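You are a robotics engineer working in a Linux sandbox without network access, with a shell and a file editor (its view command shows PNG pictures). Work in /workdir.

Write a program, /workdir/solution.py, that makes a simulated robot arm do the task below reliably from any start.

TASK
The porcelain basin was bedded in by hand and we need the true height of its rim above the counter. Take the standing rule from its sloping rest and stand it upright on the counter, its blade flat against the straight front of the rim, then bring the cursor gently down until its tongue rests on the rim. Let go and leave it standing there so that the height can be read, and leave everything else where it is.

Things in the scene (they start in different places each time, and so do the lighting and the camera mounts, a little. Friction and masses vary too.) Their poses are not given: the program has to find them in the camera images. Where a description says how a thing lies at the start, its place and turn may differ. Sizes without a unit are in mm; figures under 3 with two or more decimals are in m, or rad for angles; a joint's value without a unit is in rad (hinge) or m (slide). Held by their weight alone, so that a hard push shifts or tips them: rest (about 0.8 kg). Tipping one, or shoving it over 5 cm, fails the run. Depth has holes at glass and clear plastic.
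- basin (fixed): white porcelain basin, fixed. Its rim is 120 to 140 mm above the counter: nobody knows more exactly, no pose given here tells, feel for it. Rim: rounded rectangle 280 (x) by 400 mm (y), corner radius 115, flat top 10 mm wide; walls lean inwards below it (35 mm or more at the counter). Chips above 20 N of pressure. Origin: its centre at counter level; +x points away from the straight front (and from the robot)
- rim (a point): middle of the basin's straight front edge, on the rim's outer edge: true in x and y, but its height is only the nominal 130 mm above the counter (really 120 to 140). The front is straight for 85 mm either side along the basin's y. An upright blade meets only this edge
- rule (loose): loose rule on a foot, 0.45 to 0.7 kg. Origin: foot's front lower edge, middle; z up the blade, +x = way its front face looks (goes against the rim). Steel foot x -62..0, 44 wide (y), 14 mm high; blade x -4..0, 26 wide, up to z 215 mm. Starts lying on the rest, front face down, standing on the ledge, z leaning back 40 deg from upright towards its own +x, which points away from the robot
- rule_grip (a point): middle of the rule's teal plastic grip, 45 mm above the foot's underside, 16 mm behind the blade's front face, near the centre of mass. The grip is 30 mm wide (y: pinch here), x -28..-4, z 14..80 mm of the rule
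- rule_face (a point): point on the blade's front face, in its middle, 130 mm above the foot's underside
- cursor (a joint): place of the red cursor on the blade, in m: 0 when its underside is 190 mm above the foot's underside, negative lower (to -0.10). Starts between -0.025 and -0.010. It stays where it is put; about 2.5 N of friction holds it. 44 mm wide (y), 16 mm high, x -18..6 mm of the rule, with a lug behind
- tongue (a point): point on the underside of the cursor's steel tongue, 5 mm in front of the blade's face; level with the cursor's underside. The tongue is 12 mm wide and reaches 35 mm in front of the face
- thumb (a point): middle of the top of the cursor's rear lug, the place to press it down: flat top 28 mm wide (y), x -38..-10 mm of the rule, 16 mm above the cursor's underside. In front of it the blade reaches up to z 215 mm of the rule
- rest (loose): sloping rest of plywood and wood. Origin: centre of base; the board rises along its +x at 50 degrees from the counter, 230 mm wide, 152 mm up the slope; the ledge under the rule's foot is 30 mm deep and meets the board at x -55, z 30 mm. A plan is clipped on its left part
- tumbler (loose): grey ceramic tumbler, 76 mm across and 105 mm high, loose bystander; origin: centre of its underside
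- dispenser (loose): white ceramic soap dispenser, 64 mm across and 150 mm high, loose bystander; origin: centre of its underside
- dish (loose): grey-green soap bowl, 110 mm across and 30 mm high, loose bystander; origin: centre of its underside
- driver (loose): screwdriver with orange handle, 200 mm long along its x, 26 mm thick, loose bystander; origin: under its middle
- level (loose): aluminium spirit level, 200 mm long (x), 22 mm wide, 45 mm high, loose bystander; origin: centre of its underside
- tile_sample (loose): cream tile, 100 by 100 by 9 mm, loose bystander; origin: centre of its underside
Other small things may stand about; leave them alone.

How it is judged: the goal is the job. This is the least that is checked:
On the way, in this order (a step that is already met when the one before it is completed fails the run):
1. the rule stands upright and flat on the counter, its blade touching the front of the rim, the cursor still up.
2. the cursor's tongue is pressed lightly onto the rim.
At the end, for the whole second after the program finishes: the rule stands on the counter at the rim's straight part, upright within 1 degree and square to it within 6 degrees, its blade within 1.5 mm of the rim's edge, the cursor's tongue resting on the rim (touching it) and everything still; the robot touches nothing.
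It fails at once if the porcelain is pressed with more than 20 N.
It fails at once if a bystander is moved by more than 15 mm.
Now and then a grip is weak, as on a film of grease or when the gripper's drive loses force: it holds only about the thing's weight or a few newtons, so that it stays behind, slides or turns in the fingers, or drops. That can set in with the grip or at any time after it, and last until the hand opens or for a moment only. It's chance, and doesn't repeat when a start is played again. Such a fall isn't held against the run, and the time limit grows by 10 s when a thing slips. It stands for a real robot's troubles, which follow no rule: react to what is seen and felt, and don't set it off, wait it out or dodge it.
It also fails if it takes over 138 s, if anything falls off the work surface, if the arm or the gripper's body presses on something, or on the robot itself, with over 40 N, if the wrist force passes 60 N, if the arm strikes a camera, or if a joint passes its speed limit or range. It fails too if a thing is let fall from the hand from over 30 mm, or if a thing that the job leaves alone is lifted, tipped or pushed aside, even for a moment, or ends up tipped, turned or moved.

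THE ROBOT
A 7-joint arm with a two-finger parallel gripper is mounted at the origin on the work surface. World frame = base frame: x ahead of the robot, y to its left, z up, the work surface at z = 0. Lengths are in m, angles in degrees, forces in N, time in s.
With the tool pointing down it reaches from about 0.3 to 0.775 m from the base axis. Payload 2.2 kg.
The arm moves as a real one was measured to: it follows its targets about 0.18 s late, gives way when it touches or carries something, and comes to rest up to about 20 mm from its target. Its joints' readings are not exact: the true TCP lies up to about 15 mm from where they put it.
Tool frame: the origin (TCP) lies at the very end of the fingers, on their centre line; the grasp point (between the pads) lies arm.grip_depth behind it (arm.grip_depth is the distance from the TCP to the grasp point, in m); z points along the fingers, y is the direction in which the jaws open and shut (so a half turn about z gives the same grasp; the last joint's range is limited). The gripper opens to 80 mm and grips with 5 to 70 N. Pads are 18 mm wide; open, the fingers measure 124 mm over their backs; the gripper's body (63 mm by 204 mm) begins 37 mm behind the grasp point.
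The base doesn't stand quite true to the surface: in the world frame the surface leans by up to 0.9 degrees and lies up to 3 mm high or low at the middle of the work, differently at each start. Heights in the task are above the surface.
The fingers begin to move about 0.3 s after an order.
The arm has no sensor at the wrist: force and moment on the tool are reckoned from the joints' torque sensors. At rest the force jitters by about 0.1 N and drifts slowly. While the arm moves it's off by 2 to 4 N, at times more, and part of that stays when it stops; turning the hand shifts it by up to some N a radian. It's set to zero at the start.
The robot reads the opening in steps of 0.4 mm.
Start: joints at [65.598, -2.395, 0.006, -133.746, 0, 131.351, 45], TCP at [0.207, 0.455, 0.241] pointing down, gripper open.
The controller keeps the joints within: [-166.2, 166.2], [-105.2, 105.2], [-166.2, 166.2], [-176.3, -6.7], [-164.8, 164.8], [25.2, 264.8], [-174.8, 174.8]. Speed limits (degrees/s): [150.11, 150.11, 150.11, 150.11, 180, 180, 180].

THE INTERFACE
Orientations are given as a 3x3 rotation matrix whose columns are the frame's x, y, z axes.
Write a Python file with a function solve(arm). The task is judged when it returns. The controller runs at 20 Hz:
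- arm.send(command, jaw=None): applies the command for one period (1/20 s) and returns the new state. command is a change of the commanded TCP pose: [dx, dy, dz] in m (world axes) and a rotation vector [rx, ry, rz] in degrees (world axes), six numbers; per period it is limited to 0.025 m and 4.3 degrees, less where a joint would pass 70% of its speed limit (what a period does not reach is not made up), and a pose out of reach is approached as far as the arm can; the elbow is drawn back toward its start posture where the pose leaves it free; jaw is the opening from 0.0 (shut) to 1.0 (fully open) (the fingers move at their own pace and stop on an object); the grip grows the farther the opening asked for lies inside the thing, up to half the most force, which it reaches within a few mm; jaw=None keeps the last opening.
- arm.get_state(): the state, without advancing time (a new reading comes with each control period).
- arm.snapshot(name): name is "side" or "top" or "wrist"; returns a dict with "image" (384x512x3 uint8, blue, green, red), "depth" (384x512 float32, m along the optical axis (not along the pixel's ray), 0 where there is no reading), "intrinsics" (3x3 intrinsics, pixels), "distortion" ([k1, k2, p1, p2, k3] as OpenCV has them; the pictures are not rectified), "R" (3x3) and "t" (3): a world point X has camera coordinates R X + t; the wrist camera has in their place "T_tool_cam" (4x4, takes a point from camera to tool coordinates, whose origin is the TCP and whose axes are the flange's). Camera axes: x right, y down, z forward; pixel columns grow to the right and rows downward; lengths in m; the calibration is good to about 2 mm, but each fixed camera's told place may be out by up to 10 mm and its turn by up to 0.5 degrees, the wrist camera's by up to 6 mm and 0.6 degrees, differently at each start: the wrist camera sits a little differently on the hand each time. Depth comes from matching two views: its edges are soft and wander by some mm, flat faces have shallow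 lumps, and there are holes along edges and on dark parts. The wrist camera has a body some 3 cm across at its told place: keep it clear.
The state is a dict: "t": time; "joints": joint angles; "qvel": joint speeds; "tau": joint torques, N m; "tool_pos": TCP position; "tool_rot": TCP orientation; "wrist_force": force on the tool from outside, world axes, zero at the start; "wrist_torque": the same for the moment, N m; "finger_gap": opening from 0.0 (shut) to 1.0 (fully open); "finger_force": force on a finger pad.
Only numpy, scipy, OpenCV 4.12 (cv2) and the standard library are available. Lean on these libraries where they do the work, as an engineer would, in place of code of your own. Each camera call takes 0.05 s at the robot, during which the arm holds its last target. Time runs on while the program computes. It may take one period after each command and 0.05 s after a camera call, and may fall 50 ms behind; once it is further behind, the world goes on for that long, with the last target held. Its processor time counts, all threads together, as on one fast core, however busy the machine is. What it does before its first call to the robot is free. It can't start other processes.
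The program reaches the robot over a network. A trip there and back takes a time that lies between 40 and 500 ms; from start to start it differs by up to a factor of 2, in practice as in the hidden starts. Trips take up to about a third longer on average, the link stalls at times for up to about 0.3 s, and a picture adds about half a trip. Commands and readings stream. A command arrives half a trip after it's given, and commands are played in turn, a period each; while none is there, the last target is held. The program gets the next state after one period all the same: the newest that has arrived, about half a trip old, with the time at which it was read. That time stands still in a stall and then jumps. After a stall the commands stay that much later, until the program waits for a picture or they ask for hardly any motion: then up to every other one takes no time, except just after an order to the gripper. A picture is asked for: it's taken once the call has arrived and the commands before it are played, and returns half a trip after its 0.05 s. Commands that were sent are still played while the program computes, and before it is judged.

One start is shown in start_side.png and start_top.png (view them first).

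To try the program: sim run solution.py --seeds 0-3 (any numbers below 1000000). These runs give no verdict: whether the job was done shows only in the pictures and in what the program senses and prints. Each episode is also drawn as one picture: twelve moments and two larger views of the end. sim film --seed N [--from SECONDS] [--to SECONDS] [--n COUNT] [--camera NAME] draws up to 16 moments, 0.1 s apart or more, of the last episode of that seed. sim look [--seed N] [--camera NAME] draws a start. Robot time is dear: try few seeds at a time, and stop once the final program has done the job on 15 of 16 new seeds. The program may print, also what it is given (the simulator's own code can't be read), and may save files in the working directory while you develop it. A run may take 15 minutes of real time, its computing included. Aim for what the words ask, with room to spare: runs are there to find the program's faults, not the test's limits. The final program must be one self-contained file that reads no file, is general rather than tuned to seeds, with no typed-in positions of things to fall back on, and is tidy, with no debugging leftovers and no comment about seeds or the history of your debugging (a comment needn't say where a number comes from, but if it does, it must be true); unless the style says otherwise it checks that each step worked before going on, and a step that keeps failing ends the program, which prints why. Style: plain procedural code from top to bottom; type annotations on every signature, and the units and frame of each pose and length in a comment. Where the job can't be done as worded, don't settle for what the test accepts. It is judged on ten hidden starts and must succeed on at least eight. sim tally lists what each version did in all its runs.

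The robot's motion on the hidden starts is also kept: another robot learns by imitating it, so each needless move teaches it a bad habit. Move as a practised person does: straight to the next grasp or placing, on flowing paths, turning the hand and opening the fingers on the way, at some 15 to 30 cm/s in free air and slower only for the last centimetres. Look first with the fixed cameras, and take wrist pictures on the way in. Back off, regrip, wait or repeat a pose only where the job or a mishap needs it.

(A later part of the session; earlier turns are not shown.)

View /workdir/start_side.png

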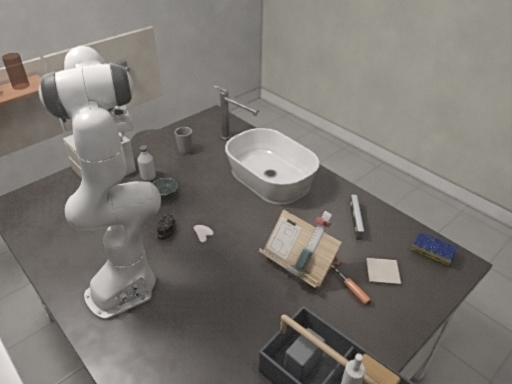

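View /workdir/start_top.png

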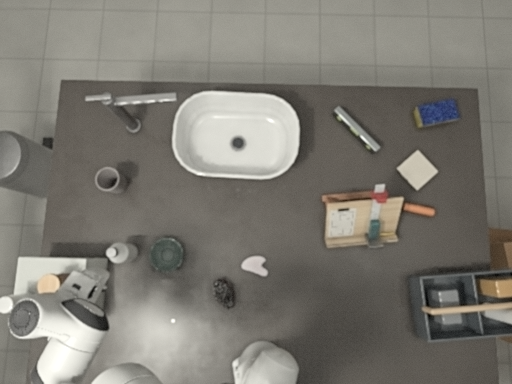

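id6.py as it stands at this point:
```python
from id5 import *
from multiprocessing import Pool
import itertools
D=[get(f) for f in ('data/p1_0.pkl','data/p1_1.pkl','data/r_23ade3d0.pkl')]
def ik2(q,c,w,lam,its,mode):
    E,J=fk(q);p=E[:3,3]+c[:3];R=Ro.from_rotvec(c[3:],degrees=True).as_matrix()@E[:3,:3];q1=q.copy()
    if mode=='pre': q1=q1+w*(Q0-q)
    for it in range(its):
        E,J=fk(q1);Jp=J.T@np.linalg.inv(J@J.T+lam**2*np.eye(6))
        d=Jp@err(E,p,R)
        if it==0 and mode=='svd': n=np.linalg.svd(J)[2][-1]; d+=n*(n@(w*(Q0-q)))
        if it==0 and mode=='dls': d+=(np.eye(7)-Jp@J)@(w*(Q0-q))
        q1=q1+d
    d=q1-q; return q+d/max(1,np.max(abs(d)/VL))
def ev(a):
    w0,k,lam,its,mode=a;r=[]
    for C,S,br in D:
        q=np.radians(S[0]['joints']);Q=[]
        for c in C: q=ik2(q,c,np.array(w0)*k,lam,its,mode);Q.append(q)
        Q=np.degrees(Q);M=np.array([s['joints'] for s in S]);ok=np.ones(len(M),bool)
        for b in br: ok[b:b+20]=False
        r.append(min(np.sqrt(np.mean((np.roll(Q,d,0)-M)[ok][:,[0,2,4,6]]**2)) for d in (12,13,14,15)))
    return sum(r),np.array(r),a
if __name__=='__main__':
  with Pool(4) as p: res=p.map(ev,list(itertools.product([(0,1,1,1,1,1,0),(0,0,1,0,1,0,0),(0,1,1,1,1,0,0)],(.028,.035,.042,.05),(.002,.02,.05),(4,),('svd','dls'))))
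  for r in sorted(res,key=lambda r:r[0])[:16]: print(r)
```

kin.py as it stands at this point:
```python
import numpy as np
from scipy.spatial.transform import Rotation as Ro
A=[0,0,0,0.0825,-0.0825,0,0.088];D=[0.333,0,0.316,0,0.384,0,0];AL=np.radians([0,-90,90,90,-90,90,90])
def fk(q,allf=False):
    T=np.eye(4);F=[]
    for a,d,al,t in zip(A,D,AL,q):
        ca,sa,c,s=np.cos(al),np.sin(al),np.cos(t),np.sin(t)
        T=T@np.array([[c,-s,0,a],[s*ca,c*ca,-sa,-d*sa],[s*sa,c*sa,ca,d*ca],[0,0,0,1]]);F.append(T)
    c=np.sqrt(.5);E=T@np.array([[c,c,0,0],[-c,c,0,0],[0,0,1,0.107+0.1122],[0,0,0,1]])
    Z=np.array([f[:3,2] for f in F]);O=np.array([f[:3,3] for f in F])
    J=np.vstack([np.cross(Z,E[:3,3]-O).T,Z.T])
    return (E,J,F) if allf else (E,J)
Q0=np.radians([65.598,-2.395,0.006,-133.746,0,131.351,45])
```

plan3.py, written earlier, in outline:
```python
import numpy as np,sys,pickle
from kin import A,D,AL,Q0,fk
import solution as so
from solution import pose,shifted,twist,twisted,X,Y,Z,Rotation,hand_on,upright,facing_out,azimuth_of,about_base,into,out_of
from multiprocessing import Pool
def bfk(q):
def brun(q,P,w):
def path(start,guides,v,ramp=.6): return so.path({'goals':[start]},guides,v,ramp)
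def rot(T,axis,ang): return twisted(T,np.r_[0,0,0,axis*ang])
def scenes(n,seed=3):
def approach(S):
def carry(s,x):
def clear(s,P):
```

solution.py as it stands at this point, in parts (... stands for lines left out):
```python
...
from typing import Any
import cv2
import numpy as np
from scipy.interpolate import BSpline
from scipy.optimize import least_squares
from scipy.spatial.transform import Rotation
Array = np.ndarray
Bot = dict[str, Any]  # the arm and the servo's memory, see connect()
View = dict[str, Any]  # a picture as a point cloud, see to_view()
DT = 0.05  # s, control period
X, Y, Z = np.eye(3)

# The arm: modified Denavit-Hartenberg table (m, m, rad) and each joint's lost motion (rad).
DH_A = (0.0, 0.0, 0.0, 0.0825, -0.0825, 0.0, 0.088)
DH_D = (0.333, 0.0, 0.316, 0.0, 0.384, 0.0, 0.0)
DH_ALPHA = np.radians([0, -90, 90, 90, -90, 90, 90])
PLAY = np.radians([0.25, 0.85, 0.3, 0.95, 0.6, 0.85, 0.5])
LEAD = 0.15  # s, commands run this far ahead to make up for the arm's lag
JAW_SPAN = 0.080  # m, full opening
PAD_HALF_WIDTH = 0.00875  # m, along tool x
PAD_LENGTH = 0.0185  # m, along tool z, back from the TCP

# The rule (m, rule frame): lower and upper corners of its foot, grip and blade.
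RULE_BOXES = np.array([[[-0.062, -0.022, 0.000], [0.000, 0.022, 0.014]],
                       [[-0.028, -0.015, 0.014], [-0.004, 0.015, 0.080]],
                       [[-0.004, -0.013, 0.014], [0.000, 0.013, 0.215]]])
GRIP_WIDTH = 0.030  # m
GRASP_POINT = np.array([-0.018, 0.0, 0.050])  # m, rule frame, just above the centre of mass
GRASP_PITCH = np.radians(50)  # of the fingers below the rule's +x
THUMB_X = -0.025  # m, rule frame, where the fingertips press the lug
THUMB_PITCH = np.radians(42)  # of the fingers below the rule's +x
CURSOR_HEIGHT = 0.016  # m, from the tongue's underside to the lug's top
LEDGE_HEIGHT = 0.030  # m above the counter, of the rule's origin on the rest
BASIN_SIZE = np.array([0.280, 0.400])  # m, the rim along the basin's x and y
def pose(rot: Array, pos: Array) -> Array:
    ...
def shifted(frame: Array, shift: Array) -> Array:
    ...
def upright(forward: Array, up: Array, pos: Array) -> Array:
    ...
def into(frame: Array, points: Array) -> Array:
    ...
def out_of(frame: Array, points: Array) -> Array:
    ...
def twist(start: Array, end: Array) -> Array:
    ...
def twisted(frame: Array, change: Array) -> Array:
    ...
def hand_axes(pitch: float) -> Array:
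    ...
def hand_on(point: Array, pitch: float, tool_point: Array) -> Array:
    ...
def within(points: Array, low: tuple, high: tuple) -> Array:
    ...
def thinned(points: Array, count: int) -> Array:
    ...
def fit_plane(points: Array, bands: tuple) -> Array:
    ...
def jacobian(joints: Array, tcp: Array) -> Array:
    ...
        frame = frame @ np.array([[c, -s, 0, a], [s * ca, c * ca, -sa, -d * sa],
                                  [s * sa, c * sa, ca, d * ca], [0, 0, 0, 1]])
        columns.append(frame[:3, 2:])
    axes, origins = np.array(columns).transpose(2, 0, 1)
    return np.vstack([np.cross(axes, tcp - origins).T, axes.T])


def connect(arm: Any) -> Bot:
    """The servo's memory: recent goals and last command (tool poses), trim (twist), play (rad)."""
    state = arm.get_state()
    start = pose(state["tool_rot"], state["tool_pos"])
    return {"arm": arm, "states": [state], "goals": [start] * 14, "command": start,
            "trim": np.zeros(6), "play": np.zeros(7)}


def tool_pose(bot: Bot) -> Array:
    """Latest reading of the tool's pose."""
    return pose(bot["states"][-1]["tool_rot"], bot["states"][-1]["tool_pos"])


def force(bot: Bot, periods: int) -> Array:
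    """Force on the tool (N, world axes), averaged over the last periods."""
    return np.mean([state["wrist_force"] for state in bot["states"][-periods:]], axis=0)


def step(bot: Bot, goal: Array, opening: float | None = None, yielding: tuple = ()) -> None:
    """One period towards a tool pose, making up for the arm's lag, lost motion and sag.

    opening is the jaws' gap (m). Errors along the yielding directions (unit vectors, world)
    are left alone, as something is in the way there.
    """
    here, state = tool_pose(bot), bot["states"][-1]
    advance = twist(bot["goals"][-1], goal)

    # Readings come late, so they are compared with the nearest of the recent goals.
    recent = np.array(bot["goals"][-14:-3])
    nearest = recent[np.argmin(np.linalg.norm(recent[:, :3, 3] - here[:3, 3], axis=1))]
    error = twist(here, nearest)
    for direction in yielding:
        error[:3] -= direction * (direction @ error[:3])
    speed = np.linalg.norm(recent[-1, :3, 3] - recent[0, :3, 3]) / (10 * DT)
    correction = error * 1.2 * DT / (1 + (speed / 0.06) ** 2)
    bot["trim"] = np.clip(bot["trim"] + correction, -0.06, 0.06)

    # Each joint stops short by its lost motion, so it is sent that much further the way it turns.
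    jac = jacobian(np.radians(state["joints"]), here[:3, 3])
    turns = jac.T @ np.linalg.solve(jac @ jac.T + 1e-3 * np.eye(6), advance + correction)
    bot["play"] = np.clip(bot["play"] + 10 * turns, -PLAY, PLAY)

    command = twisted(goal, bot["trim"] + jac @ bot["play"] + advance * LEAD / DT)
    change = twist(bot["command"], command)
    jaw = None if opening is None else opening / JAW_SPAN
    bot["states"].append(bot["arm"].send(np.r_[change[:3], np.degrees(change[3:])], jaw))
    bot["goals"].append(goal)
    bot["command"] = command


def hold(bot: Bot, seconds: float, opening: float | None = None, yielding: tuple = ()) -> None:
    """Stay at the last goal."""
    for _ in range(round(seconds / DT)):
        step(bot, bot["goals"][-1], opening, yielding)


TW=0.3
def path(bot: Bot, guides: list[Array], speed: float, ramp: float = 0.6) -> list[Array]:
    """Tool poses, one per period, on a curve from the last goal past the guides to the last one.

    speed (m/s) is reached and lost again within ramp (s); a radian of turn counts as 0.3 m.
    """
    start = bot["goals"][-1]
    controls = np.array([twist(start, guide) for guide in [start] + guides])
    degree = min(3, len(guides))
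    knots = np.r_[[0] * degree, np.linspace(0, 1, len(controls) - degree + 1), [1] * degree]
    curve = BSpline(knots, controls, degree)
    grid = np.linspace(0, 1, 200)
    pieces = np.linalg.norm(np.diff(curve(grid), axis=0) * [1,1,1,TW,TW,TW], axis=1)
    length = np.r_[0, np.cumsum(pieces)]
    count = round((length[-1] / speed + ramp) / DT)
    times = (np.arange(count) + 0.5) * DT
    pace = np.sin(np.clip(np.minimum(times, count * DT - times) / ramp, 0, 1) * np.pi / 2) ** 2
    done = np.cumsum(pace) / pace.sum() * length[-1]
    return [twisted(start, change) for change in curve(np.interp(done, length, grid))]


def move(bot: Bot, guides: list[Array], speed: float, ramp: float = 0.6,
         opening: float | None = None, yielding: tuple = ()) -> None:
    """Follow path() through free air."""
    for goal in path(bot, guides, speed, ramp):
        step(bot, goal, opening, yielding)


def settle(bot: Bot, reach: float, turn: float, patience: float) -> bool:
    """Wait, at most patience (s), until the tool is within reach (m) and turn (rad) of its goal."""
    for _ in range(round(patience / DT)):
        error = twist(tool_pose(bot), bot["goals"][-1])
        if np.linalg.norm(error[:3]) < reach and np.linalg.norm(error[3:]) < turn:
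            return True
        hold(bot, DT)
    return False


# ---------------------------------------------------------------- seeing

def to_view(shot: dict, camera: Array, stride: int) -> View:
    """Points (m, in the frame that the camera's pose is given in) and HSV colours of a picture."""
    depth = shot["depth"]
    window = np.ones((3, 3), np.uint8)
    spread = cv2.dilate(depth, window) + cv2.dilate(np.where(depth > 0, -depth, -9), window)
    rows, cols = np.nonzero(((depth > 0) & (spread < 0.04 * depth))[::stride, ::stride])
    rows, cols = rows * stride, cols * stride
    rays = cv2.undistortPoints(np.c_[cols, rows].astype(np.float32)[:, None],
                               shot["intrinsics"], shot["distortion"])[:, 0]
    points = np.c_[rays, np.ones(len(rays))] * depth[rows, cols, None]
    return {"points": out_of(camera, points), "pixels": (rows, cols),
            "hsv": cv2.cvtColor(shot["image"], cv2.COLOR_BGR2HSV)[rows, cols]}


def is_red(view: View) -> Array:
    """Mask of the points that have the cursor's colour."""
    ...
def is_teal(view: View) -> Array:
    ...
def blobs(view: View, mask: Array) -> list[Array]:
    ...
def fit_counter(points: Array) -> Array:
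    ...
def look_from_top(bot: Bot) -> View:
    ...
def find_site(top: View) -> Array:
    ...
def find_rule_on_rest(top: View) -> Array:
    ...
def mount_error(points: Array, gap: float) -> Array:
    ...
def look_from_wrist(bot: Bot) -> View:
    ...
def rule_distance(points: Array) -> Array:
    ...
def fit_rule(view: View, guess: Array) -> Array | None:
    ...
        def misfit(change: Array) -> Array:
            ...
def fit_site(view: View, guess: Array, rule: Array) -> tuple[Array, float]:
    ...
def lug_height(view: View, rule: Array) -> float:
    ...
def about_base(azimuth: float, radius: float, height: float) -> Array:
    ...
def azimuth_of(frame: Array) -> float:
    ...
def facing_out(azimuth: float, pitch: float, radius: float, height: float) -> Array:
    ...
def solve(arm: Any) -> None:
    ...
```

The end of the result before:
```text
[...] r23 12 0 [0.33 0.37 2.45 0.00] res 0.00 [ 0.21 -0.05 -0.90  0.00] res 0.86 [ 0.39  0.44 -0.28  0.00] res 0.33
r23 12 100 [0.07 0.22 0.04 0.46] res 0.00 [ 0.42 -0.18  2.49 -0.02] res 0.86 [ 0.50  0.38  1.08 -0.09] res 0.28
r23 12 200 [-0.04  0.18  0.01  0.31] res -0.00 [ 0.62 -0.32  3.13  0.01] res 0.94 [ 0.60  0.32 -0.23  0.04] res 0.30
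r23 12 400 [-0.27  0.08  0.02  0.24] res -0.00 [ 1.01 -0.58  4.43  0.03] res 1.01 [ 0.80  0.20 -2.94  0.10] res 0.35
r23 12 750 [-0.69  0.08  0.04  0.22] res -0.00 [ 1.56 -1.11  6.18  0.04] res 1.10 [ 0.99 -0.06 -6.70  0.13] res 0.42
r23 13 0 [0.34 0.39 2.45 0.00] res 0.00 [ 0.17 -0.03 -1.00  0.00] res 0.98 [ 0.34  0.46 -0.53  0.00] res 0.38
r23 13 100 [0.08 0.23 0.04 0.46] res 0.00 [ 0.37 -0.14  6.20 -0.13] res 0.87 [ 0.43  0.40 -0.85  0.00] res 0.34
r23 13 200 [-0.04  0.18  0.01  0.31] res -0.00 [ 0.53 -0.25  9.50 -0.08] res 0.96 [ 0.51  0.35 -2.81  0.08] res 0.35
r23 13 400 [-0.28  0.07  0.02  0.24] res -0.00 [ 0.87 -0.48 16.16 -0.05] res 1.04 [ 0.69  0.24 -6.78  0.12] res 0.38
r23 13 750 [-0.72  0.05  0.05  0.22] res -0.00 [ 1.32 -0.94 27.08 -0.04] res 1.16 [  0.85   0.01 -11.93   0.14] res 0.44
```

```bash
cd /workdir; cat > id9.py <<'E'
from id6 import *
KQ=np.array([40,30,50,25,35,25,10.])
def plant(q,qt,dq,kx,kr,tq,tx,f,b,ext=0,dt=.05):
    E,J=fk(q);KX=np.array([kx]*3+[kr]*3);Kc=J.T@(KX[:,None]*J);K=np.diag(KQ)+Kc
    A=(np.diag(KQ*tq)+Kc*tx)/dt+K*.5;Et=fk(qt)[0]
    r=KQ*(qt-q)+J.T@(KX*err(E,Et[:3,3],Et[:3,:3]))+b+J.T@(np.zeros(6)+ext);dq=dq.copy();Al=A.tolist();d=dq.tolist();r=r.tolist()
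    for it in range(12):
        for j in range(7):
            a=Al[j];x=r[j]-sum(u*v for u,v in zip(a,d))+a[j]*d[j];d[j]=(x-max(-f[j],min(f[j],x)))/a[j]
    dq=np.array(d);return q+dq,dq
def prep3(C,S,br,hi):
    q=np.radians(S[0]['joints']);Q=[q]
    for c in C[:hi]: q=ik2(q,c,np.array([0,0,1,0,1,0,0])*.042,.01,3,'dls');Q.append(q)
    T=np.array([s['t'] for s in S]);ta=[0]
    for a,b in zip(br,br[1:]+[len(C)]):
        if b>a: ta+=list(np.percentile(T[a:b]-.05*np.arange(b-a),85)+.05*np.arange(b-a))
    ta=np.array(ta[:hi+1]);Q=np.array(Q);g=np.nonzero(np.diff(ta)>.07)[0]
    ta=np.insert(ta,g+1,ta[g+1]-.05);Q=np.insert(Q,g+1,Q[g],0)
    wt=np.array([1/(1+np.linalg.norm(fk(np.radians(s['joints']))[1][:3]@np.radians(s['qvel']))/.02) for s in S[:hi]])
    return ta,Q,T[:hi],np.array([s['tool_pos'] for s in S[:hi]]),Ro.from_matrix([s['tool_rot'] for s in S[:hi]]),wt
RUN=[prep3(*D[0],490),prep3(*D[1],170),prep3(*D[2],162)]
def res(x,show=False):
    o=[]
    for n,(ta,Q,T,P,R,wt) in enumerate(RUN):
        dl,b2,b4,b6=x[11+4*n:15+4*n];ts=np.arange(0,T[-1]+.1,.05);Qt=np.array([np.interp(ts-dl,ta,Q[:,j]) for j in range(7)]).T
        q=Q[0];dq=np.zeros(7);E=[]
        for qt in Qt: q,dq=plant(q,qt,dq,x[0]*100,x[1]*5,x[2],x[3],x[4:11],np.array([0,b2,0,b4,0,b6,0]));E.append(q)
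        E=np.array(E);E=np.array([fk(q)[0] for q in np.array([np.interp(T,ts,E[:,j]) for j in range(7)]).T])
        e=np.c_[(E[:,:3,3]-P)*1e3,(Ro.from_matrix(E[:,:3,:3])*R.inv()).as_rotvec(degrees=True)*5]*wt[:,None];o.append(e.ravel())
        if show: print(n,np.sqrt((e**2).mean(0)))
    return np.concatenate(o)
if __name__=='__main__':
  x=np.r_[1.7,1.2,.2,.05,.5,.8,.5,.7,.45,.47,.2,[.55,0,0,0]*3]
  with Pool(4) as p:
    def jac(x):
        r=p.map(res,[x]+[x+.01*e for e in np.eye(len(x))]);return (np.array(r[1:])-r[0]).T/.01
    res(x,True);x=least_squares(res,x,jac,bounds=([0,0,.01,0]+[.01]*7+[-3]*12,[20]*23),loss='soft_l1',max_nfev=25).x
  print(x);res(x,True)
E
OMP_NUM_THREADS=1 python3 id9.py
```

```text
0 [1.90 1.68 1.98 1.13 1.18 0.79]
1 [0.54 1.76 1.65 0.33 0.86 0.49]
2 [0.82 0.84 1.53 0.72 0.96 1.27]
[ 1.82  0.81  0.11  0.05  1.04  0.80  0.38  0.67  0.75  0.49  0.32  0.63  0.47 -0.40 -0.00  0.57  0.26 -0.69 -0.04  0.57 -0.48  0.21 -0.21]
0 [0.83 0.50 0.51 0.57 0.33 0.59]
1 [0.40 0.31 0.67 0.23 0.42 0.41]
2 [0.65 0.55 1.07 1.28 1.09 1.24]
```

```bash
cd /workdir; python3 - <<'E'
s=open('solution.py').read()
a=s.index("def connect(");b=s.index("# ---------------------------------------------------------------- seeing")
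new='''def connect(arm: Any) -> Bot:
    """The arm together with what the servo remembers from period to period."""
    state = arm.get_state()
    start = pose(state["tool_rot"], state["tool_pos"])
    return {"arm": arm,
            "states": [state],  # every reading so far
            "command": start,  # tool pose last sent
            "goals": [start] * MEMORY,  # tool poses wanted, one per period
            "trims": [np.zeros(6)] * MEMORY,  # twists added against sag, one per period
            "sliding": np.zeros(7),  # the way each joint last turned, -1 to 1
            "lag": 12.0}  # periods from a goal to the reading that shows it


def tool_pose(bot: Bot) -> Array:
    """Latest reading of the tool's pose."""
    return pose(bot["states"][-1]["tool_rot"], bot["states"][-1]["tool_pos"])


def jaw_gap(bot: Bot) -> float:
    """Latest reading of the gap between the pads (m)."""
    return bot["states"][-1]["finger_gap"] * JAW_SPAN


def force(bot: Bot, periods: int) -> Array:
    """Force on the tool (N, world axes), averaged over the last periods."""
    return np.mean([state["wrist_force"] for state in bot["states"][-periods:]], axis=0)


def next_trim(bot: Bot) -> Array:
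    """The trim (twist), moved on by the part of the tracking error that is not yet made up for."""
    here, trim = tool_pose(bot), bot["trims"][-1]
    past = np.array(bot["goals"][:-MEMORY - 1:-1])
    distances = np.linalg.norm(past[:, :3, 3] - here[:3, 3], axis=1)
    lag = round(bot["lag"])
    speed = np.linalg.norm(past[lag - 2, :3, 3] - past[lag + 2, :3, 3]) / (4 * DT)
    if speed > 0.15:
        bot["lag"] = np.clip(0.8 * bot["lag"] + 0.2 * np.argmin(distances), 3, MEMORY - 5)
    shown = lag - 2 + np.argmin(distances[lag - 2:lag + 3])
    error = twist(here, past[shown]) - (trim - bot["trims"][-lag - 3])
    return np.clip(trim + error * 0.12 / (1 + (speed / 0.04) ** 2), -0.06, 0.06)


def step(bot: Bot, goal: Array, opening: float | None = None, touching: bool = False) -> None:
    """One period towards a tool pose, making up for the arm's lag, friction and sag.

    opening is the gap asked of the jaws (m). While touching, errors are not made up for.
    """
    state = bot["states"][-1]
    advance = twist(bot["goals"][-1], goal)
    trim = bot["trims"][-1] if touching else next_trim(bot)
    jac = jacobian(np.radians(state["joints"]), state["tool_pos"])
    turns = jac.T @ np.linalg.solve(jac @ jac.T + 1e-3 * np.eye(6), advance + CG * (trim - bot["trims"][-1]))
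    bot["sliding"] = np.clip(bot["sliding"] + turns / REVERSAL, -1, 1)
    stiffness = np.diag(JOINT_STIFFNESS) + jac.T @ np.diag(TOOL_STIFFNESS) @ jac
    drag = jac @ np.linalg.solve(stiffness, JOINT_FRICTION * bot["sliding"])
    command = twisted(goal, trim + drag + advance * LEAD / DT)
    change = twist(bot["command"], command)
    jaw = None if opening is None else opening / JAW_SPAN
    bot["states"].append(bot["arm"].send(np.r_[change[:3], np.degrees(change[3:])], jaw))
    bot["goals"].append(goal)
    bot["trims"].append(trim)
    bot["command"] = command


def start_from_here(bot: Bot, keep_command: bool) -> None:
    """Take the resting tool's pose as its goal; without keep_command it stops pushing on things."""
    here = tool_pose(bot)
    trim = bot["trims"][-1] + (twist(here, bot["goals"][-1]) if keep_command else 0)
    bot["goals"] += [here] * MEMORY
    bot["trims"] += [trim] * MEMORY


def hold(bot: Bot, seconds: float, opening: float | None = None, touching: bool = False) -> None:
    """Stay at the last goal."""
    for _ in range(round(seconds / DT)):
        step(bot, bot["goals"][-1], opening, touching)


def path(bot: Bot, guides: list[Array], speed: float, ramp: float = 0.6, final: float = 0.0) -> list[Array]:
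    """Tool poses, one per period, on a curve from the last goal past the guides to the last one.

    speed (m/s) is reached within ramp (s) and falls to final (m/s) in as much time.
    """
    start = bot["goals"][-1]
    controls = np.array([twist(start, guide) for guide in [start] + guides])
    degree = min(3, len(guides))
    knots = np.r_[[0] * degree, np.linspace(0, 1, len(controls) - degree + 1), [1] * degree]
    curve = BSpline(knots, controls, degree)
    grid = np.linspace(0, 1, 200)
    pieces = np.diff(curve(grid), axis=0) * np.repeat([1, TURN_ARM], 3)
    length = np.r_[0, np.cumsum(np.linalg.norm(pieces, axis=1))]
    count = round((length[-1] / speed + ramp) / DT)
    times = (np.arange(count) + 0.5) * DT
    rise, fall = np.sin(np.clip([times, times[::-1]], 0, ramp) / ramp * np.pi / 2) ** 2
    pace = np.minimum(rise, fall + (1 - fall) * final / speed)
    done = np.cumsum(pace) / pace.sum() * length[-1]
    return [twisted(start, change) for change in curve(np.interp(done, length, grid))]


def move(bot: Bot, guides: list[Array], speed: float, ramp: float = 0.6, final: float = 0.0,
         opening: float | None = None) -> None:
    """Follow path(), with the jaws going to opening (m) on the way."""
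    for goal in path(bot, guides, speed, ramp, final):
        step(bot, goal, opening)


'''
s=s[:a]+new+s[b:]
s=s.replace("PLAY = np.radians([0.25, 0.85, 0.3, 0.95, 0.6, 0.85, 0.5])\n","""JOINT_STIFFNESS = np.array([40, 30, 50, 25, 35, 25, 10.])
TOOL_STIFFNESS = np.array([180, 180, 180, 4, 4, 4.])
JOINT_FRICTION = np.array([0.6, 0.7, 0.35, 0.6, 0.5, 0.42, 0.25])
REVERSAL = np.radians(0.1)
CG = 0.5
MEMORY = 28
TURN_ARM = 0.4
""").replace("TW=0.3\n","")
open('solution.py','w').write(s)
E
cat > fake.py <<'E'
import numpy as np,sys
import solution as so
from solution import *
from kin import fk,Q0
from plan3 import scenes,GR,rot,VL,LIM
from multiprocessing import Pool
KQ=np.array([40,30,50,25,35,25,10.])
def err(E,p,R): return np.r_[p-E[:3,3],Rotation.from_matrix(R@E[:3,:3].T).as_rotvec()]
def plant(q,qt,dq,f,b,ext,dt=.05):
    E,J=fk(q);KX=np.array([182]*3+[4.]*3);Kc=J.T@(KX[:,None]*J);K=np.diag(KQ)+Kc
    A=((np.diag(KQ*.13)+Kc*.07)/dt+K*.5).tolist();Et=fk(qt)[0]
    r=(KQ*(qt-q)+J.T@(KX*err(E,Et[:3,3],Et[:3,:3]))+b+J[:3].T@ext/2.5).tolist();d=dq.tolist()
    for it in range(12):
        for j in range(7):
            a=A[j];x=r[j]-sum(u*v for u,v in zip(a,d))+a[j]*d[j];d[j]=(x-max(-f[j],min(f[j],x)))/a[j]
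    return q+np.array(d),np.array(d)
class Arm:
    def __init__(s,seed,w):
        r=np.random.default_rng(seed);s.q=s.qt=Q0.copy();s.dq=np.zeros(7);s.f=np.array([.8,.8,.38,.67,.65,.49,.3])*r.uniform(.8,1.2,7);s.b=r.uniform(-.5,.5,7)*[0,1,0,1,0,.4,0];s.d=r.integers(5,13);s.w=w;s.ext=np.zeros(3);s.H=[s.q];s.clip=0;s.t=0
    def get_state(s,d=0):
        q=s.H[max(0,len(s.H)-1-d)];E=fk(q)[0];return dict(tool_pos=E[:3,3],tool_rot=E[:3,:3],joints=np.degrees(q),t=s.t)
    def tick(s): s.q,s.dq=plant(s.q,s.qt,s.dq,s.f,s.b,s.ext);s.H.append(s.q);s.t+=.05
    def send(s,c,jaw):
        q=s.qt;E,J=fk(q);p=E[:3,3]+c[:3];R=Rotation.from_rotvec(c[3:],degrees=True).as_matrix()@E[:3,:3];q1=q.copy()
        for it in range(3):
            E,J=fk(q1);e=err(E,p,R);Jp=J.T@np.linalg.inv(J@J.T+1e-4*np.eye(6));d=Jp@e
            if it==0: d+=(np.eye(7)-Jp@J)@(s.w*(Q0-q))
            if q1[6]+d[6]<LIM: d7=LIM-q1[6];K=J[:,:6];d=np.r_[K.T@np.linalg.solve(K@K.T+1e-4*np.eye(6),e-J[:,6]*d7),d7]
            q1=q1+d
        d=q1-q;m=np.max(abs(d)/VL);s.clip=max(s.clip,m);s.qt=q+d/max(1,m);s.tick();return s.get_state(s.d)
def run(a):
    i,s,par=a
    for k,v in par.items(): setattr(so,k,v)
    arm=Arm(i,s['w']);bot=connect(arm);out={};rng=np.random.default_rng(i)
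    def look():
        hold(bot,.1)
        for _ in range(arm.d+2): arm.tick()
        bot['states']+=[arm.get_state()];arm.H+=[arm.q]*20;start_from_here(bot,True)
    def E(n,F):
        e=twist(bot['goals'][-1],fk(arm.q)[0]);out[n]=np.r_[e[:3]@F[:3,:3]*1e3,np.degrees(e[3:]@F[:3,:3])]
    st=bot['goals'][-1];g=s['rule']@GR;above=rot(s['rule']@shifted(GR,-0.07*GR[:3,2]+0.012*GR[:3,0]),-Z,np.radians(max(0,s['rel']-17)))
    mid=twisted(st,.6*twist(st,above));mid[:3,3]=about_base((azimuth_of(st)+azimuth_of(g))/2,.47,.24)
    move(bot,[mid,shifted(above,.11*Z),above],.3);hold(bot,.1);E('above',s['rule']);look();c0=arm.clip;arm.clip=0
    g=shifted(g,rng.uniform(-.012,.012,3));move(bot,[shifted(g,.04*Z),g],.12,.5);hold(bot,.2);E('grasp',s['rule']);hold(bot,.8);E('grasp+1',s['rule']);hold(bot,1);E('grasp+2',s['rule']);c1=arm.clip;arm.clip=0
    site=s['site'];end=site@shifted(GR,np.array([-.05,0,.06]));a=azimuth_of(end);r=np.hypot(*end[:2,3]);arm.ext=-5.5*Z
    move(bot,[shifted(g,.13*Z),shifted(g,.13*Z+.2*s['rule'][:3,1]),facing_out(a,np.radians(68),r-.06,.11),facing_out(a,np.radians(57),r-.03,.1),end],.26);hold(bot,.1);E('ahead',site);look()
    site=twisted(site,np.r_[rng.uniform(-.01,.01,3),rng.uniform(-.025,.025,3)])
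    move(bot,[site@shifted(GR,np.array([-.011,0,.035])),site@shifted(GR,np.array([-.008,0,.008]))],.1,.5,.01);E('hover',site)
    for _ in range(16): step(bot,shifted(bot['goals'][-1],-Z*.0005))
    E('land',site);c2=arm.clip;arm.clip=0;arm.ext=0*Z;start_from_here(bot,False);hold(bot,.6,touching=True);E('release',site)
    ready=site@hand_on(np.array([-0.05,0,0.215]),THUMB_PITCH,PAD_HALF_WIDTH*X)
    move(bot,[site@shifted(GR,np.array([-.065,0,.04])),shifted(ready,-.03*site[:3,0]-.05*Z),ready],.2);hold(bot,.1);E('ready',site);look()
    th=lambda x,z: site@hand_on(np.array([x,0,z]),THUMB_PITCH,PAD_HALF_WIDTH*X)
    move(bot,[th(-.025,.225),th(-.025,.196)],.07,.4,.025);E('t0',site)
    for k in range(40):
        step(bot,shifted(bot['goals'][-1],-Z*.00125));arm.ext=2.5*Z*(k>5)
        if k in(6,20,39): E('t%d'%k,site)
    out['clip']=np.array([c0,c1,c2,arm.clip,bot['lag']-arm.d,arm.t]);return out
if __name__=='__main__':
  S=scenes(24);np.set_printoptions(precision=1,floatmode='fixed')
  with Pool(4) as p:
    for par in eval(sys.argv[1]):
        R=p.map(run,[(i,s,par) for i,s in enumerate(S)]);print(par)
        for k in R[0]: A=np.array([r[k] for r in R]);print('%8s'%k,'mean',A.mean(0),'sd',A.std(0),'max',abs(A).max(0))
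E
OMP_NUM_THREADS=1 python3 fake.py "[dict(CG=0),dict(CG=.5),dict(CG=1)]"
```

```text
{'CG': 0}
   above mean [ 0.6  6.0 -6.6  0.1  0.4  0.6] sd [4.1 3.0 2.7 0.6 0.2 0.6] max [10.1 12.6 12.3  1.6  0.8  1.3]
   grasp mean [-2.6 -0.8  2.1  0.9 -0.3 -0.7] sd [1.4 1.1 2.1 0.3 0.2 0.3] max [5.7 2.8 4.6 1.6 0.5 1.5]
 grasp+1 mean [-0.9 -0.5  0.6 -0.2 -0.1  0.5] sd [1.7 0.7 2.0 0.4 0.2 0.3] max [4.4 1.6 6.0 1.1 0.4 1.0]
 grasp+2 mean [ 0.3 -0.1 -0.0 -0.2  0.0  0.3] sd [1.3 0.2 0.8 0.2 0.1 0.2] max [2.7 0.7 1.7 0.6 0.3 1.0]
   ahead mean [-0.7 -3.0 -1.4 -0.2  1.0 -1.2] sd [3.4 7.1 3.9 0.5 1.7 0.9] max [13.3 35.0  9.0  1.1  8.2  2.8]
   hover mean [-2.2  0.0 -1.0 -0.0  0.5  0.1] sd [0.7 1.3 0.9 0.8 0.9 1.0] max [3.8 3.4 2.6 1.5 3.6 2.2]
    land mean [-1.0  0.5 -0.2 -0.0  0.3  0.1] sd [0.5 0.8 0.7 0.4 0.9 0.6] max [1.9 3.1 1.7 0.7 3.6 1.6]
 release mean [ 3.8  0.7 -0.6  0.1 -0.7 -0.0] sd [0.7 1.1 1.4 0.4 0.6 0.4] max [5.4 3.0 2.9 0.8 1.6 1.4]
   ready mean [ 1.1 -0.5  9.6 -0.1 -0.2  0.1] sd [0.9 1.9 1.3 0.7 0.8 0.5] max [ 2.8  3.5 12.2  2.0  2.5  1.7]
      t0 mean [-1.5 -0.5 -4.7  0.1  0.6 -0.0] sd [0.7 1.5 1.1 0.2 0.7 0.3] max [3.2 3.6 7.2 0.6 2.8 0.6]
      t6 mean [-1.4 -0.5 -4.4  0.1  0.5 -0.0] sd [0.7 1.1 0.9 0.2 0.7 0.2] max [2.6 3.4 6.1 0.6 2.8 0.7]
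     t20 mean [ 0.2 -0.3 -1.1  0.1 -0.0 -0.0] sd [1.0 1.0 0.9 0.2 0.7 0.2] max [2.5 3.3 2.7 0.9 2.4 0.7]
     t39 mean [ 0.5  0.0 -1.1  0.0  0.1  0.0] sd [0.9 0.5 0.8 0.1 0.7 0.0] max [2.3 1.2 2.5 0.2 2.4 0.1]
    clip mean [ 0.7  0.3  1.2  0.5 -2.2 20.2] sd [0.1 0.2 0.7 0.2 0.3 0.4] max [ 0.8  0.7  4.0  1.0  2.7 21.1]
{'CG': 0.5}
   above mean [ 0.6  6.0 -6.6  0.1  0.4  0.6] sd [4.1 3.0 2.7 0.6 0.2 0.6] max [10.1 12.6 12.1  1.6  0.8  1.3]
   grasp mean [-2.6 -0.8  1.9  0.9 -0.3 -0.7] sd [1.4 1.0 2.1 0.3 0.2 0.4] max [5.7 2.1 4.5 1.5 0.5 1.4]
 grasp+1 mean [-0.5 -0.0  2.0 -0.5 -0.1  0.4] sd [1.3 1.3 1.9 0.6 0.2 0.5] max [2.1 4.4 5.8 1.5 0.6 1.2]
 grasp+2 mean [-0.1 -0.1  0.6  0.4 -0.0 -0.3] sd [0.9 1.0 1.6 0.7 0.2 0.6] max [2.8 2.4 4.9 1.5 0.7 1.2]
   ahead mean [-2.2 -3.8 -1.8 -0.0  1.1 -0.6] sd [5.5 7.5 5.3 0.6 2.6 0.9] max [23.0 31.4 15.0  1.6 10.6  3.9]
   hover mean [-2.5 -0.5 -1.4 -0.2  0.4  0.1] sd [0.9 1.6 1.5 0.5 0.6 0.5] max [4.8 3.1 6.1 1.1 2.9 1.3]
    land mean [-0.9  0.1 -0.4 -0.0  0.2  0.1] sd [0.7 1.5 0.8 0.4 0.5 0.4] max [2.4 3.3 2.4 0.9 2.4 0.9]
 release mean [ 3.8  0.1 -0.7  0.0 -0.7 -0.0] sd [1.0 1.8 1.1 0.4 0.3 0.3] max [6.2 3.6 2.8 0.9 0.9 1.2]
   ready mean [ 1.3  0.0  9.3  0.1 -0.3 -0.1] sd [1.0 1.9 1.1 0.6 0.4 0.3] max [ 3.1  4.0 11.1  1.9  1.5  0.9]
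      t0 mean [-1.8  0.3 -4.2  0.1  0.5  0.0] sd [0.8 1.8 1.1 0.3 0.4 0.2] max [4.1 3.9 5.5 0.9 2.3 0.6]
      t6 mean [-1.7 -0.1 -4.0  0.1  0.4 -0.0] sd [0.7 1.2 1.1 0.2 0.4 0.2] max [3.3 3.3 5.4 0.8 2.3 0.4]
     t20 mean [ 0.4 -0.3 -0.7  0.0 -0.2 -0.0] sd [0.8 0.6 1.0 0.2 0.4 0.1] max [1.9 1.6 1.8 0.5 1.8 0.3]
     t39 mean [ 0.3 -0.1 -0.8  0.0  0.0 -0.0] sd [0.7 0.4 0.7 0.1 0.4 0.1] max [1.9 1.2 1.5 0.6 1.8 0.4]
    clip mean [ 0.7  0.3  1.0  0.4 -2.2 20.2] sd [0.1 0.2 1.2 0.1 0.3 0.5] max [ 0.8  0.7  6.0  1.0  2.6 21.2]
{'CG': 1}
   above mean [ 0.6  6.0 -6.5  0.1  0.4  0.6] sd [4.1 3.0 2.6 0.6 0.2 0.6] max [10.1 12.6 11.8  1.6  0.8  1.3]
   grasp mean [-2.7 -0.7  1.8  0.9 -0.3 -0.7] sd [1.4 1.0 2.0 0.4 0.2 0.4] max [5.7 2.1 4.5 1.5 0.5 1.4]
 grasp+1 mean [-0.3  0.7  2.2 -0.5 -0.1  0.3] sd [1.4 1.4 1.7 0.7 0.2 0.6] max [2.7 3.2 5.8 1.5 0.5 1.2]
 grasp+2 mean [-0.6 -0.5  0.5  0.3 -0.0 -0.2] sd [1.1 0.8 1.3 0.8 0.2 0.6] max [2.9 1.9 4.0 1.8 0.7 0.9]
   ahead mean [-1.6 -3.1 -2.4 -0.1  0.8 -0.5] sd [4.7 6.6 4.2 0.5 2.1 0.7] max [22.7 31.9 14.9  1.1 10.6  2.5]
   hover mean [-2.1 -0.5 -1.4 -0.1  0.3  0.0] sd [1.0 1.7 1.1 0.5 0.3 0.6] max [3.6 3.4 5.3 1.2 1.3 1.4]
    land mean [-0.7  0.1 -0.4  0.0  0.1 -0.0] sd [0.7 2.0 0.6 0.4 0.2 0.5] max [1.9 5.3 2.0 1.3 1.0 1.1]
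 release mean [ 3.9  0.2 -0.6  0.1 -0.8  0.0] sd [1.0 2.1 1.2 0.6 0.1 0.6] max [5.9 5.1 2.8 1.4 0.9 1.6]
   ready mean [ 1.4 -0.1  9.2  0.1 -0.4 -0.1] sd [1.0 1.8 1.2 0.5 0.2 0.4] max [ 3.1  3.5 11.3  1.3  0.7  1.2]
      t0 mean [-1.7  0.3 -3.5  0.1  0.4  0.0] sd [0.9 1.5 1.4 0.2 0.2 0.2] max [3.9 3.5 5.2 0.5 0.7 0.5]
      t6 mean [-1.6 -0.1 -3.3  0.1  0.3 -0.0] sd [0.6 0.9 1.4 0.1 0.2 0.2] max [3.1 2.4 5.0 0.5 0.6 0.4]
     t20 mean [ 0.5 -0.4 -0.1  0.0 -0.3 -0.0] sd [0.6 0.9 1.3 0.2 0.1 0.1] max [1.5 3.6 2.8 0.4 0.4 0.4]
     t39 mean [ 0.2 -0.0 -0.5 -0.0 -0.0  0.0] sd [0.6 0.6 0.8 0.0 0.0 0.0] max [1.6 2.0 2.2 0.2 0.1 0.2]
    clip mean [ 0.7  0.3  1.0  0.4 -2.1 20.2] sd [0.1 0.2 1.1 0.0 0.2 0.5] max [ 0.8  0.7  5.9  0.6  2.7 21.2]
```

```bash
cd /workdir; sed -i 's|np.clip(bot\["sliding"\] + turns / REVERSAL, -1, 1)|np.clip(bot["sliding"] + np.clip(turns / REVERSAL, -RL, RL), -1, 1)|; s/^CG = 0.5/CG = 0.5\nRL = 0.2/' solution.py; OMP_NUM_THREADS=1 python3 fake.py "[dict(LEAD=.07,RL=.25),dict(LEAD=.07,RL=.12),dict(LEAD=.03,RL=.25,JOINT_FRICTION=np.array([.4,.65,.2,.55,.3,.4,.15])),dict(LEAD=0,JOINT_FRICTION=np.zeros(7))]"
```

```text
{'LEAD': 0.07, 'RL': 0.25}
   above mean [-3.1  6.5 -4.2  0.3  0.2  0.3] sd [3.3 2.9 2.0 0.5 0.2 0.5] max [10.6 11.6  8.4  1.2  0.5  0.9]
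   grasp mean [-0.4 -2.1  2.5  0.4 -0.1 -0.3] sd [0.9 1.3 1.3 0.3 0.1 0.2] max [1.9 3.6 4.3 1.2 0.4 0.8]
 grasp+1 mean [ 1.3 -0.1  0.6 -0.6  0.1  0.5] sd [0.9 1.2 1.1 0.5 0.2 0.5] max [3.4 3.9 2.6 1.4 0.4 1.3]
 grasp+2 mean [ 0.2 -0.3 -0.1  0.2  0.0 -0.1] sd [1.0 0.8 1.7 0.6 0.2 0.4] max [2.1 1.6 3.1 1.2 0.4 0.8]
   ahead mean [-4.1 -3.7 -0.3 -0.2  1.6 -0.5] sd [ 5.7  4.6 10.5  0.6  2.6  0.9] max [27.5 21.5 47.2  1.8 12.3  3.4]
   hover mean [-1.2  0.2 -0.3 -0.1  0.3  0.2] sd [1.2 1.9 0.7 0.8 0.9 0.6] max [3.7 4.0 2.2 2.6 3.7 1.3]
    land mean [-0.1  0.3 -0.4 -0.1  0.2  0.2] sd [0.5 1.2 0.6 0.4 0.9 0.4] max [1.6 3.6 1.6 1.0 3.3 1.3]
 release mean [ 4.3  0.2 -0.7  0.0 -0.7  0.1] sd [0.8 1.5 1.3 0.6 0.5 0.4] max [6.5 3.3 3.4 1.3 1.3 1.1]
   ready mean [-0.6  0.3  5.4  0.2 -0.1 -0.1] sd [1.1 1.4 1.2 0.8 0.7 0.3] max [2.1 4.8 8.2 2.5 2.4 0.7]
      t0 mean [-0.6  0.5  0.7  0.1  0.6  0.0] sd [0.8 1.7 0.9 0.3 0.5 0.2] max [2.0 5.1 3.0 1.1 2.5 0.5]
      t6 mean [-0.4  0.0  0.5  0.1  0.4 -0.0] sd [0.7 1.0 0.9 0.2 0.5 0.1] max [1.4 2.6 2.1 0.9 2.4 0.3]
     t20 mean [ 0.8 -0.2  3.4  0.1 -0.1 -0.0] sd [0.8 0.5 0.8 0.2 0.5 0.1] max [2.6 1.4 5.1 0.4 2.0 0.2]
     t39 mean [ 0.6 -0.0  1.8  0.0  0.1  0.0] sd [0.8 0.4 0.2 0.1 0.5 0.0] max [2.3 0.7 2.2 0.4 2.0 0.2]
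    clip mean [ 0.6  0.3  1.0  0.4 -0.8 20.3] sd [0.1 0.2 1.0 0.3 0.1 0.5] max [ 0.8  0.7  4.9  1.8  0.9 21.6]
{'LEAD': 0.07, 'RL': 0.12}
   above mean [-4.0  4.4 -4.5  0.0  0.2  0.2] sd [3.0 2.8 2.1 0.4 0.2 0.4] max [11.4  9.7  9.3  1.0  0.5  0.8]
   grasp mean [ 0.5 -0.6  2.9  0.5 -0.1 -0.3] sd [0.9 1.2 1.5 0.3 0.1 0.3] max [2.7 2.5 5.6 1.3 0.4 0.8]
 grasp+1 mean [ 1.6 -0.3  0.0 -0.5  0.1  0.6] sd [0.9 0.8 1.3 0.4 0.1 0.3] max [3.4 3.1 3.7 1.0 0.4 1.1]
 grasp+2 mean [ 0.1  0.2  0.5  0.2 -0.0 -0.2] sd [0.9 0.8 1.8 0.4 0.2 0.4] max [2.0 1.8 4.0 0.9 0.4 0.7]
   ahead mean [-6.1 -3.3 -0.5 -0.1  1.8 -0.7] sd [ 8.2  6.3 10.2  0.6  3.1  1.2] max [38.2 23.5 43.8  1.1 13.9  5.2]
   hover mean [ 0.0 -0.3 -0.4  0.1  0.4 -0.0] sd [1.4 2.0 0.7 0.8 1.0 0.6] max [2.6 4.3 2.5 2.7 3.8 1.4]
    land mean [ 0.3 -0.1 -0.6 -0.0  0.3  0.1] sd [0.6 1.3 0.6 0.4 1.0 0.4] max [1.3 2.5 2.4 0.8 3.6 0.8]
 release mean [ 4.6  0.1 -0.6 -0.1 -0.6  0.1] sd [0.9 1.5 1.3 0.5 0.6 0.5] max [6.6 3.5 2.9 0.9 1.3 1.2]
   ready mean [-3.3 -0.3  4.6  0.1 -0.1 -0.0] sd [1.0 1.4 1.3 0.8 0.7 0.4] max [4.8 2.7 7.2 2.7 2.4 1.3]
      t0 mean [ 1.7  0.4  0.5  0.2  1.0 -0.0] sd [1.2 1.5 1.1 0.4 0.5 0.3] max [3.4 4.4 3.0 1.1 2.7 0.6]
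      t6 mean [ 1.7  0.3  0.4  0.1  0.4 -0.0] sd [0.9 1.1 0.8 0.3 0.6 0.2] max [3.7 3.2 2.2 1.0 2.6 0.7]
     t20 mean [ 1.4 -0.1  3.4  0.1 -0.2 -0.1] sd [0.7 0.6 0.7 0.2 0.7 0.2] max [2.4 1.5 4.7 0.6 2.2 0.9]
     t39 mean [ 0.5 -0.1  1.8  0.0  0.1 -0.0] sd [0.9 0.4 0.3 0.1 0.6 0.2] max [2.8 1.0 2.4 0.5 2.2 0.9]
    clip mean [ 0.6  0.3  1.0  0.4 -0.7 20.3] sd [0.1 0.2 1.2 0.3 0.1 0.6] max [ 0.8  0.7  5.4  1.5  0.8 21.7]
{'LEAD': 0.03, 'RL': 0.25, 'JOINT_FRICTION': array([0.4, 0.7, 0.2, 0.6, 0.3, 0.4, 0.1])}
   above mean [-3.8  6.4 -3.8  0.2  0.2  0.1] sd [2.8 2.2 1.9 0.4 0.2 0.3] max [10.4 11.2  8.3  0.8  0.5  0.8]
   grasp mean [-0.2 -1.9  2.8  0.3 -0.1 -0.3] sd [0.7 1.0 1.1 0.3 0.1 0.2] max [1.4 2.9 4.4 1.2 0.4 0.8]
 grasp+1 mean [ 1.5 -0.6  0.6 -0.5 -0.0  0.7] sd [0.9 0.7 0.8 0.3 0.1 0.3] max [4.0 2.5 2.3 1.0 0.3 1.1]
 grasp+2 mean [ 0.8 -0.1  0.0  0.1  0.0  0.0] sd [0.8 0.5 1.4 0.2 0.1 0.2] max [2.0 0.9 3.5 0.5 0.2 0.4]
   ahead mean [-4.6 -3.3 -1.6 -0.1  1.6 -0.6] sd [6.2 4.4 6.2 0.5 2.5 0.9] max [29.8 21.3 26.7  1.1 12.6  2.1]
   hover mean [-1.5  0.2  0.9 -0.2  0.2  0.1] sd [0.9 1.7 0.6 0.5 0.6 0.5] max [3.1 4.2 1.9 1.3 2.2 1.1]
    land mean [-0.2  0.4  0.2 -0.1  0.1  0.2] sd [0.5 0.7 0.6 0.2 0.5 0.3] max [1.5 2.0 1.4 0.6 2.0 0.8]
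 release mean [ 4.4 -0.1 -0.5 -0.0 -0.8  0.1] sd [0.8 1.2 1.3 0.4 0.2 0.4] max [6.2 3.4 3.0 0.8 1.0 0.9]
   ready mean [-0.6  0.2  4.1 -0.0 -0.3  0.0] sd [1.1 1.6 1.2 0.5 0.3 0.4] max [2.2 5.0 6.4 1.1 0.7 0.8]
      t0 mean [-1.6  0.2  2.6  0.2  0.5 -0.0] sd [1.2 1.4 0.9 0.6 0.3 0.3] max [3.9 3.2 4.6 1.0 1.4 0.7]
      t6 mean [-1.1  0.1  2.3  0.2  0.4 -0.0] sd [1.0 1.0 0.9 0.5 0.3 0.3] max [3.0 2.8 3.6 0.8 1.4 0.5]
     t20 mean [ 0.7 -0.1  5.0  0.1 -0.2 -0.0] sd [0.9 0.6 0.7 0.2 0.3 0.1] max [2.1 1.9 6.6 0.4 1.1 0.2]
     t39 mean [ 0.8  0.0  3.2  0.0 -0.0 -0.0] sd [0.9 0.4 0.3 0.1 0.3 0.0] max [3.1 1.0 3.9 0.4 1.1 0.1]
    clip mean [ 0.6  0.3  1.0  0.4  0.1 20.2] sd [0.1 0.2 1.3 0.1 0.1 0.5] max [ 0.8  0.7  6.8  0.6  0.3 21.4]
{'LEAD': 0, 'JOINT_FRICTION': array([0.0, 0.0, 0.0, 0.0, 0.0, 0.0, 0.0])}
   above mean [-7.2  5.1  0.1  0.6  0.3  0.0] sd [2.2 1.4 1.7 0.3 0.2 0.2] max [11.4  7.9  2.9  1.0  0.7  0.5]
   grasp mean [-1.2 -0.4  1.4  0.2 -0.0 -0.2] sd [0.3 0.4 0.5 0.3 0.1 0.2] max [1.8 1.2 2.1 1.0 0.3 0.8]
 grasp+1 mean [ 0.5 -0.9 -0.1 -0.5 -0.1  0.8] sd [0.8 0.3 0.8 0.3 0.1 0.3] max [2.3 1.5 1.9 1.0 0.2 1.2]
 grasp+2 mean [ 1.4 -0.7 -1.0 -0.3  0.1  0.3] sd [1.2 0.2 1.1 0.2 0.1 0.2] max [3.6 1.1 3.0 0.8 0.4 1.0]
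   ahead mean [-8.1 -6.1 -0.7 -0.1  2.5 -1.3] sd [6.8 6.8 7.0 0.8 2.8 2.2] max [28.5 35.1 29.1  2.6 12.5  9.9]
   hover mean [-1.4  0.4  2.2 -0.2  0.3  0.0] sd [1.1 1.4 0.9 0.7 0.9 0.8] max [3.3 3.6 4.0 1.8 3.8 2.1]
    land mean [-0.0  0.3  1.4 -0.1  0.2  0.1] sd [0.7 0.6 0.9 0.4 0.8 0.4] max [2.2 1.4 3.2 1.0 3.6 1.4]
 release mean [ 4.9 -0.1 -0.0  0.2 -0.6  0.0] sd [0.6 0.8 1.5 0.3 0.4 0.4] max [6.2 1.3 3.7 0.9 1.1 0.9]
   ready mean [ 1.8 -0.8 -1.4 -0.2 -1.2  0.1] sd [1.3 1.4 1.1 0.6 0.6 0.6] max [5.8 4.3 4.3 1.1 1.9 1.1]
      t0 mean [-5.8  0.2  8.6  0.2  0.8 -0.1] sd [1.4 1.6 1.4 0.4 0.4 0.7] max [ 9.7  3.2 10.5  1.2  2.4  1.8]
      t6 mean [-4.5  0.3  7.3  0.2  1.3 -0.1] sd [1.2 1.4 1.1 0.5 0.3 0.7] max [9.0 3.2 9.2 1.2 2.5 1.6]
     t20 mean [-0.4 -0.2  8.0  0.1  0.5 -0.1] sd [0.6 1.2 0.7 0.5 0.4 0.4] max [2.3 3.9 9.5 1.0 2.1 0.9]
     t39 mean [ 0.1 -0.1  5.1  0.1  0.2 -0.0] sd [0.4 0.5 0.2 0.4 0.5 0.1] max [1.1 1.9 5.6 0.7 2.2 0.5]
    clip mean [ 0.6  0.3  1.8  0.4  1.3 20.3] sd [0.1 0.2 3.0 0.2 0.1 0.5] max [ 0.8  0.7 15.7  1.1  1.6 21.3]
```

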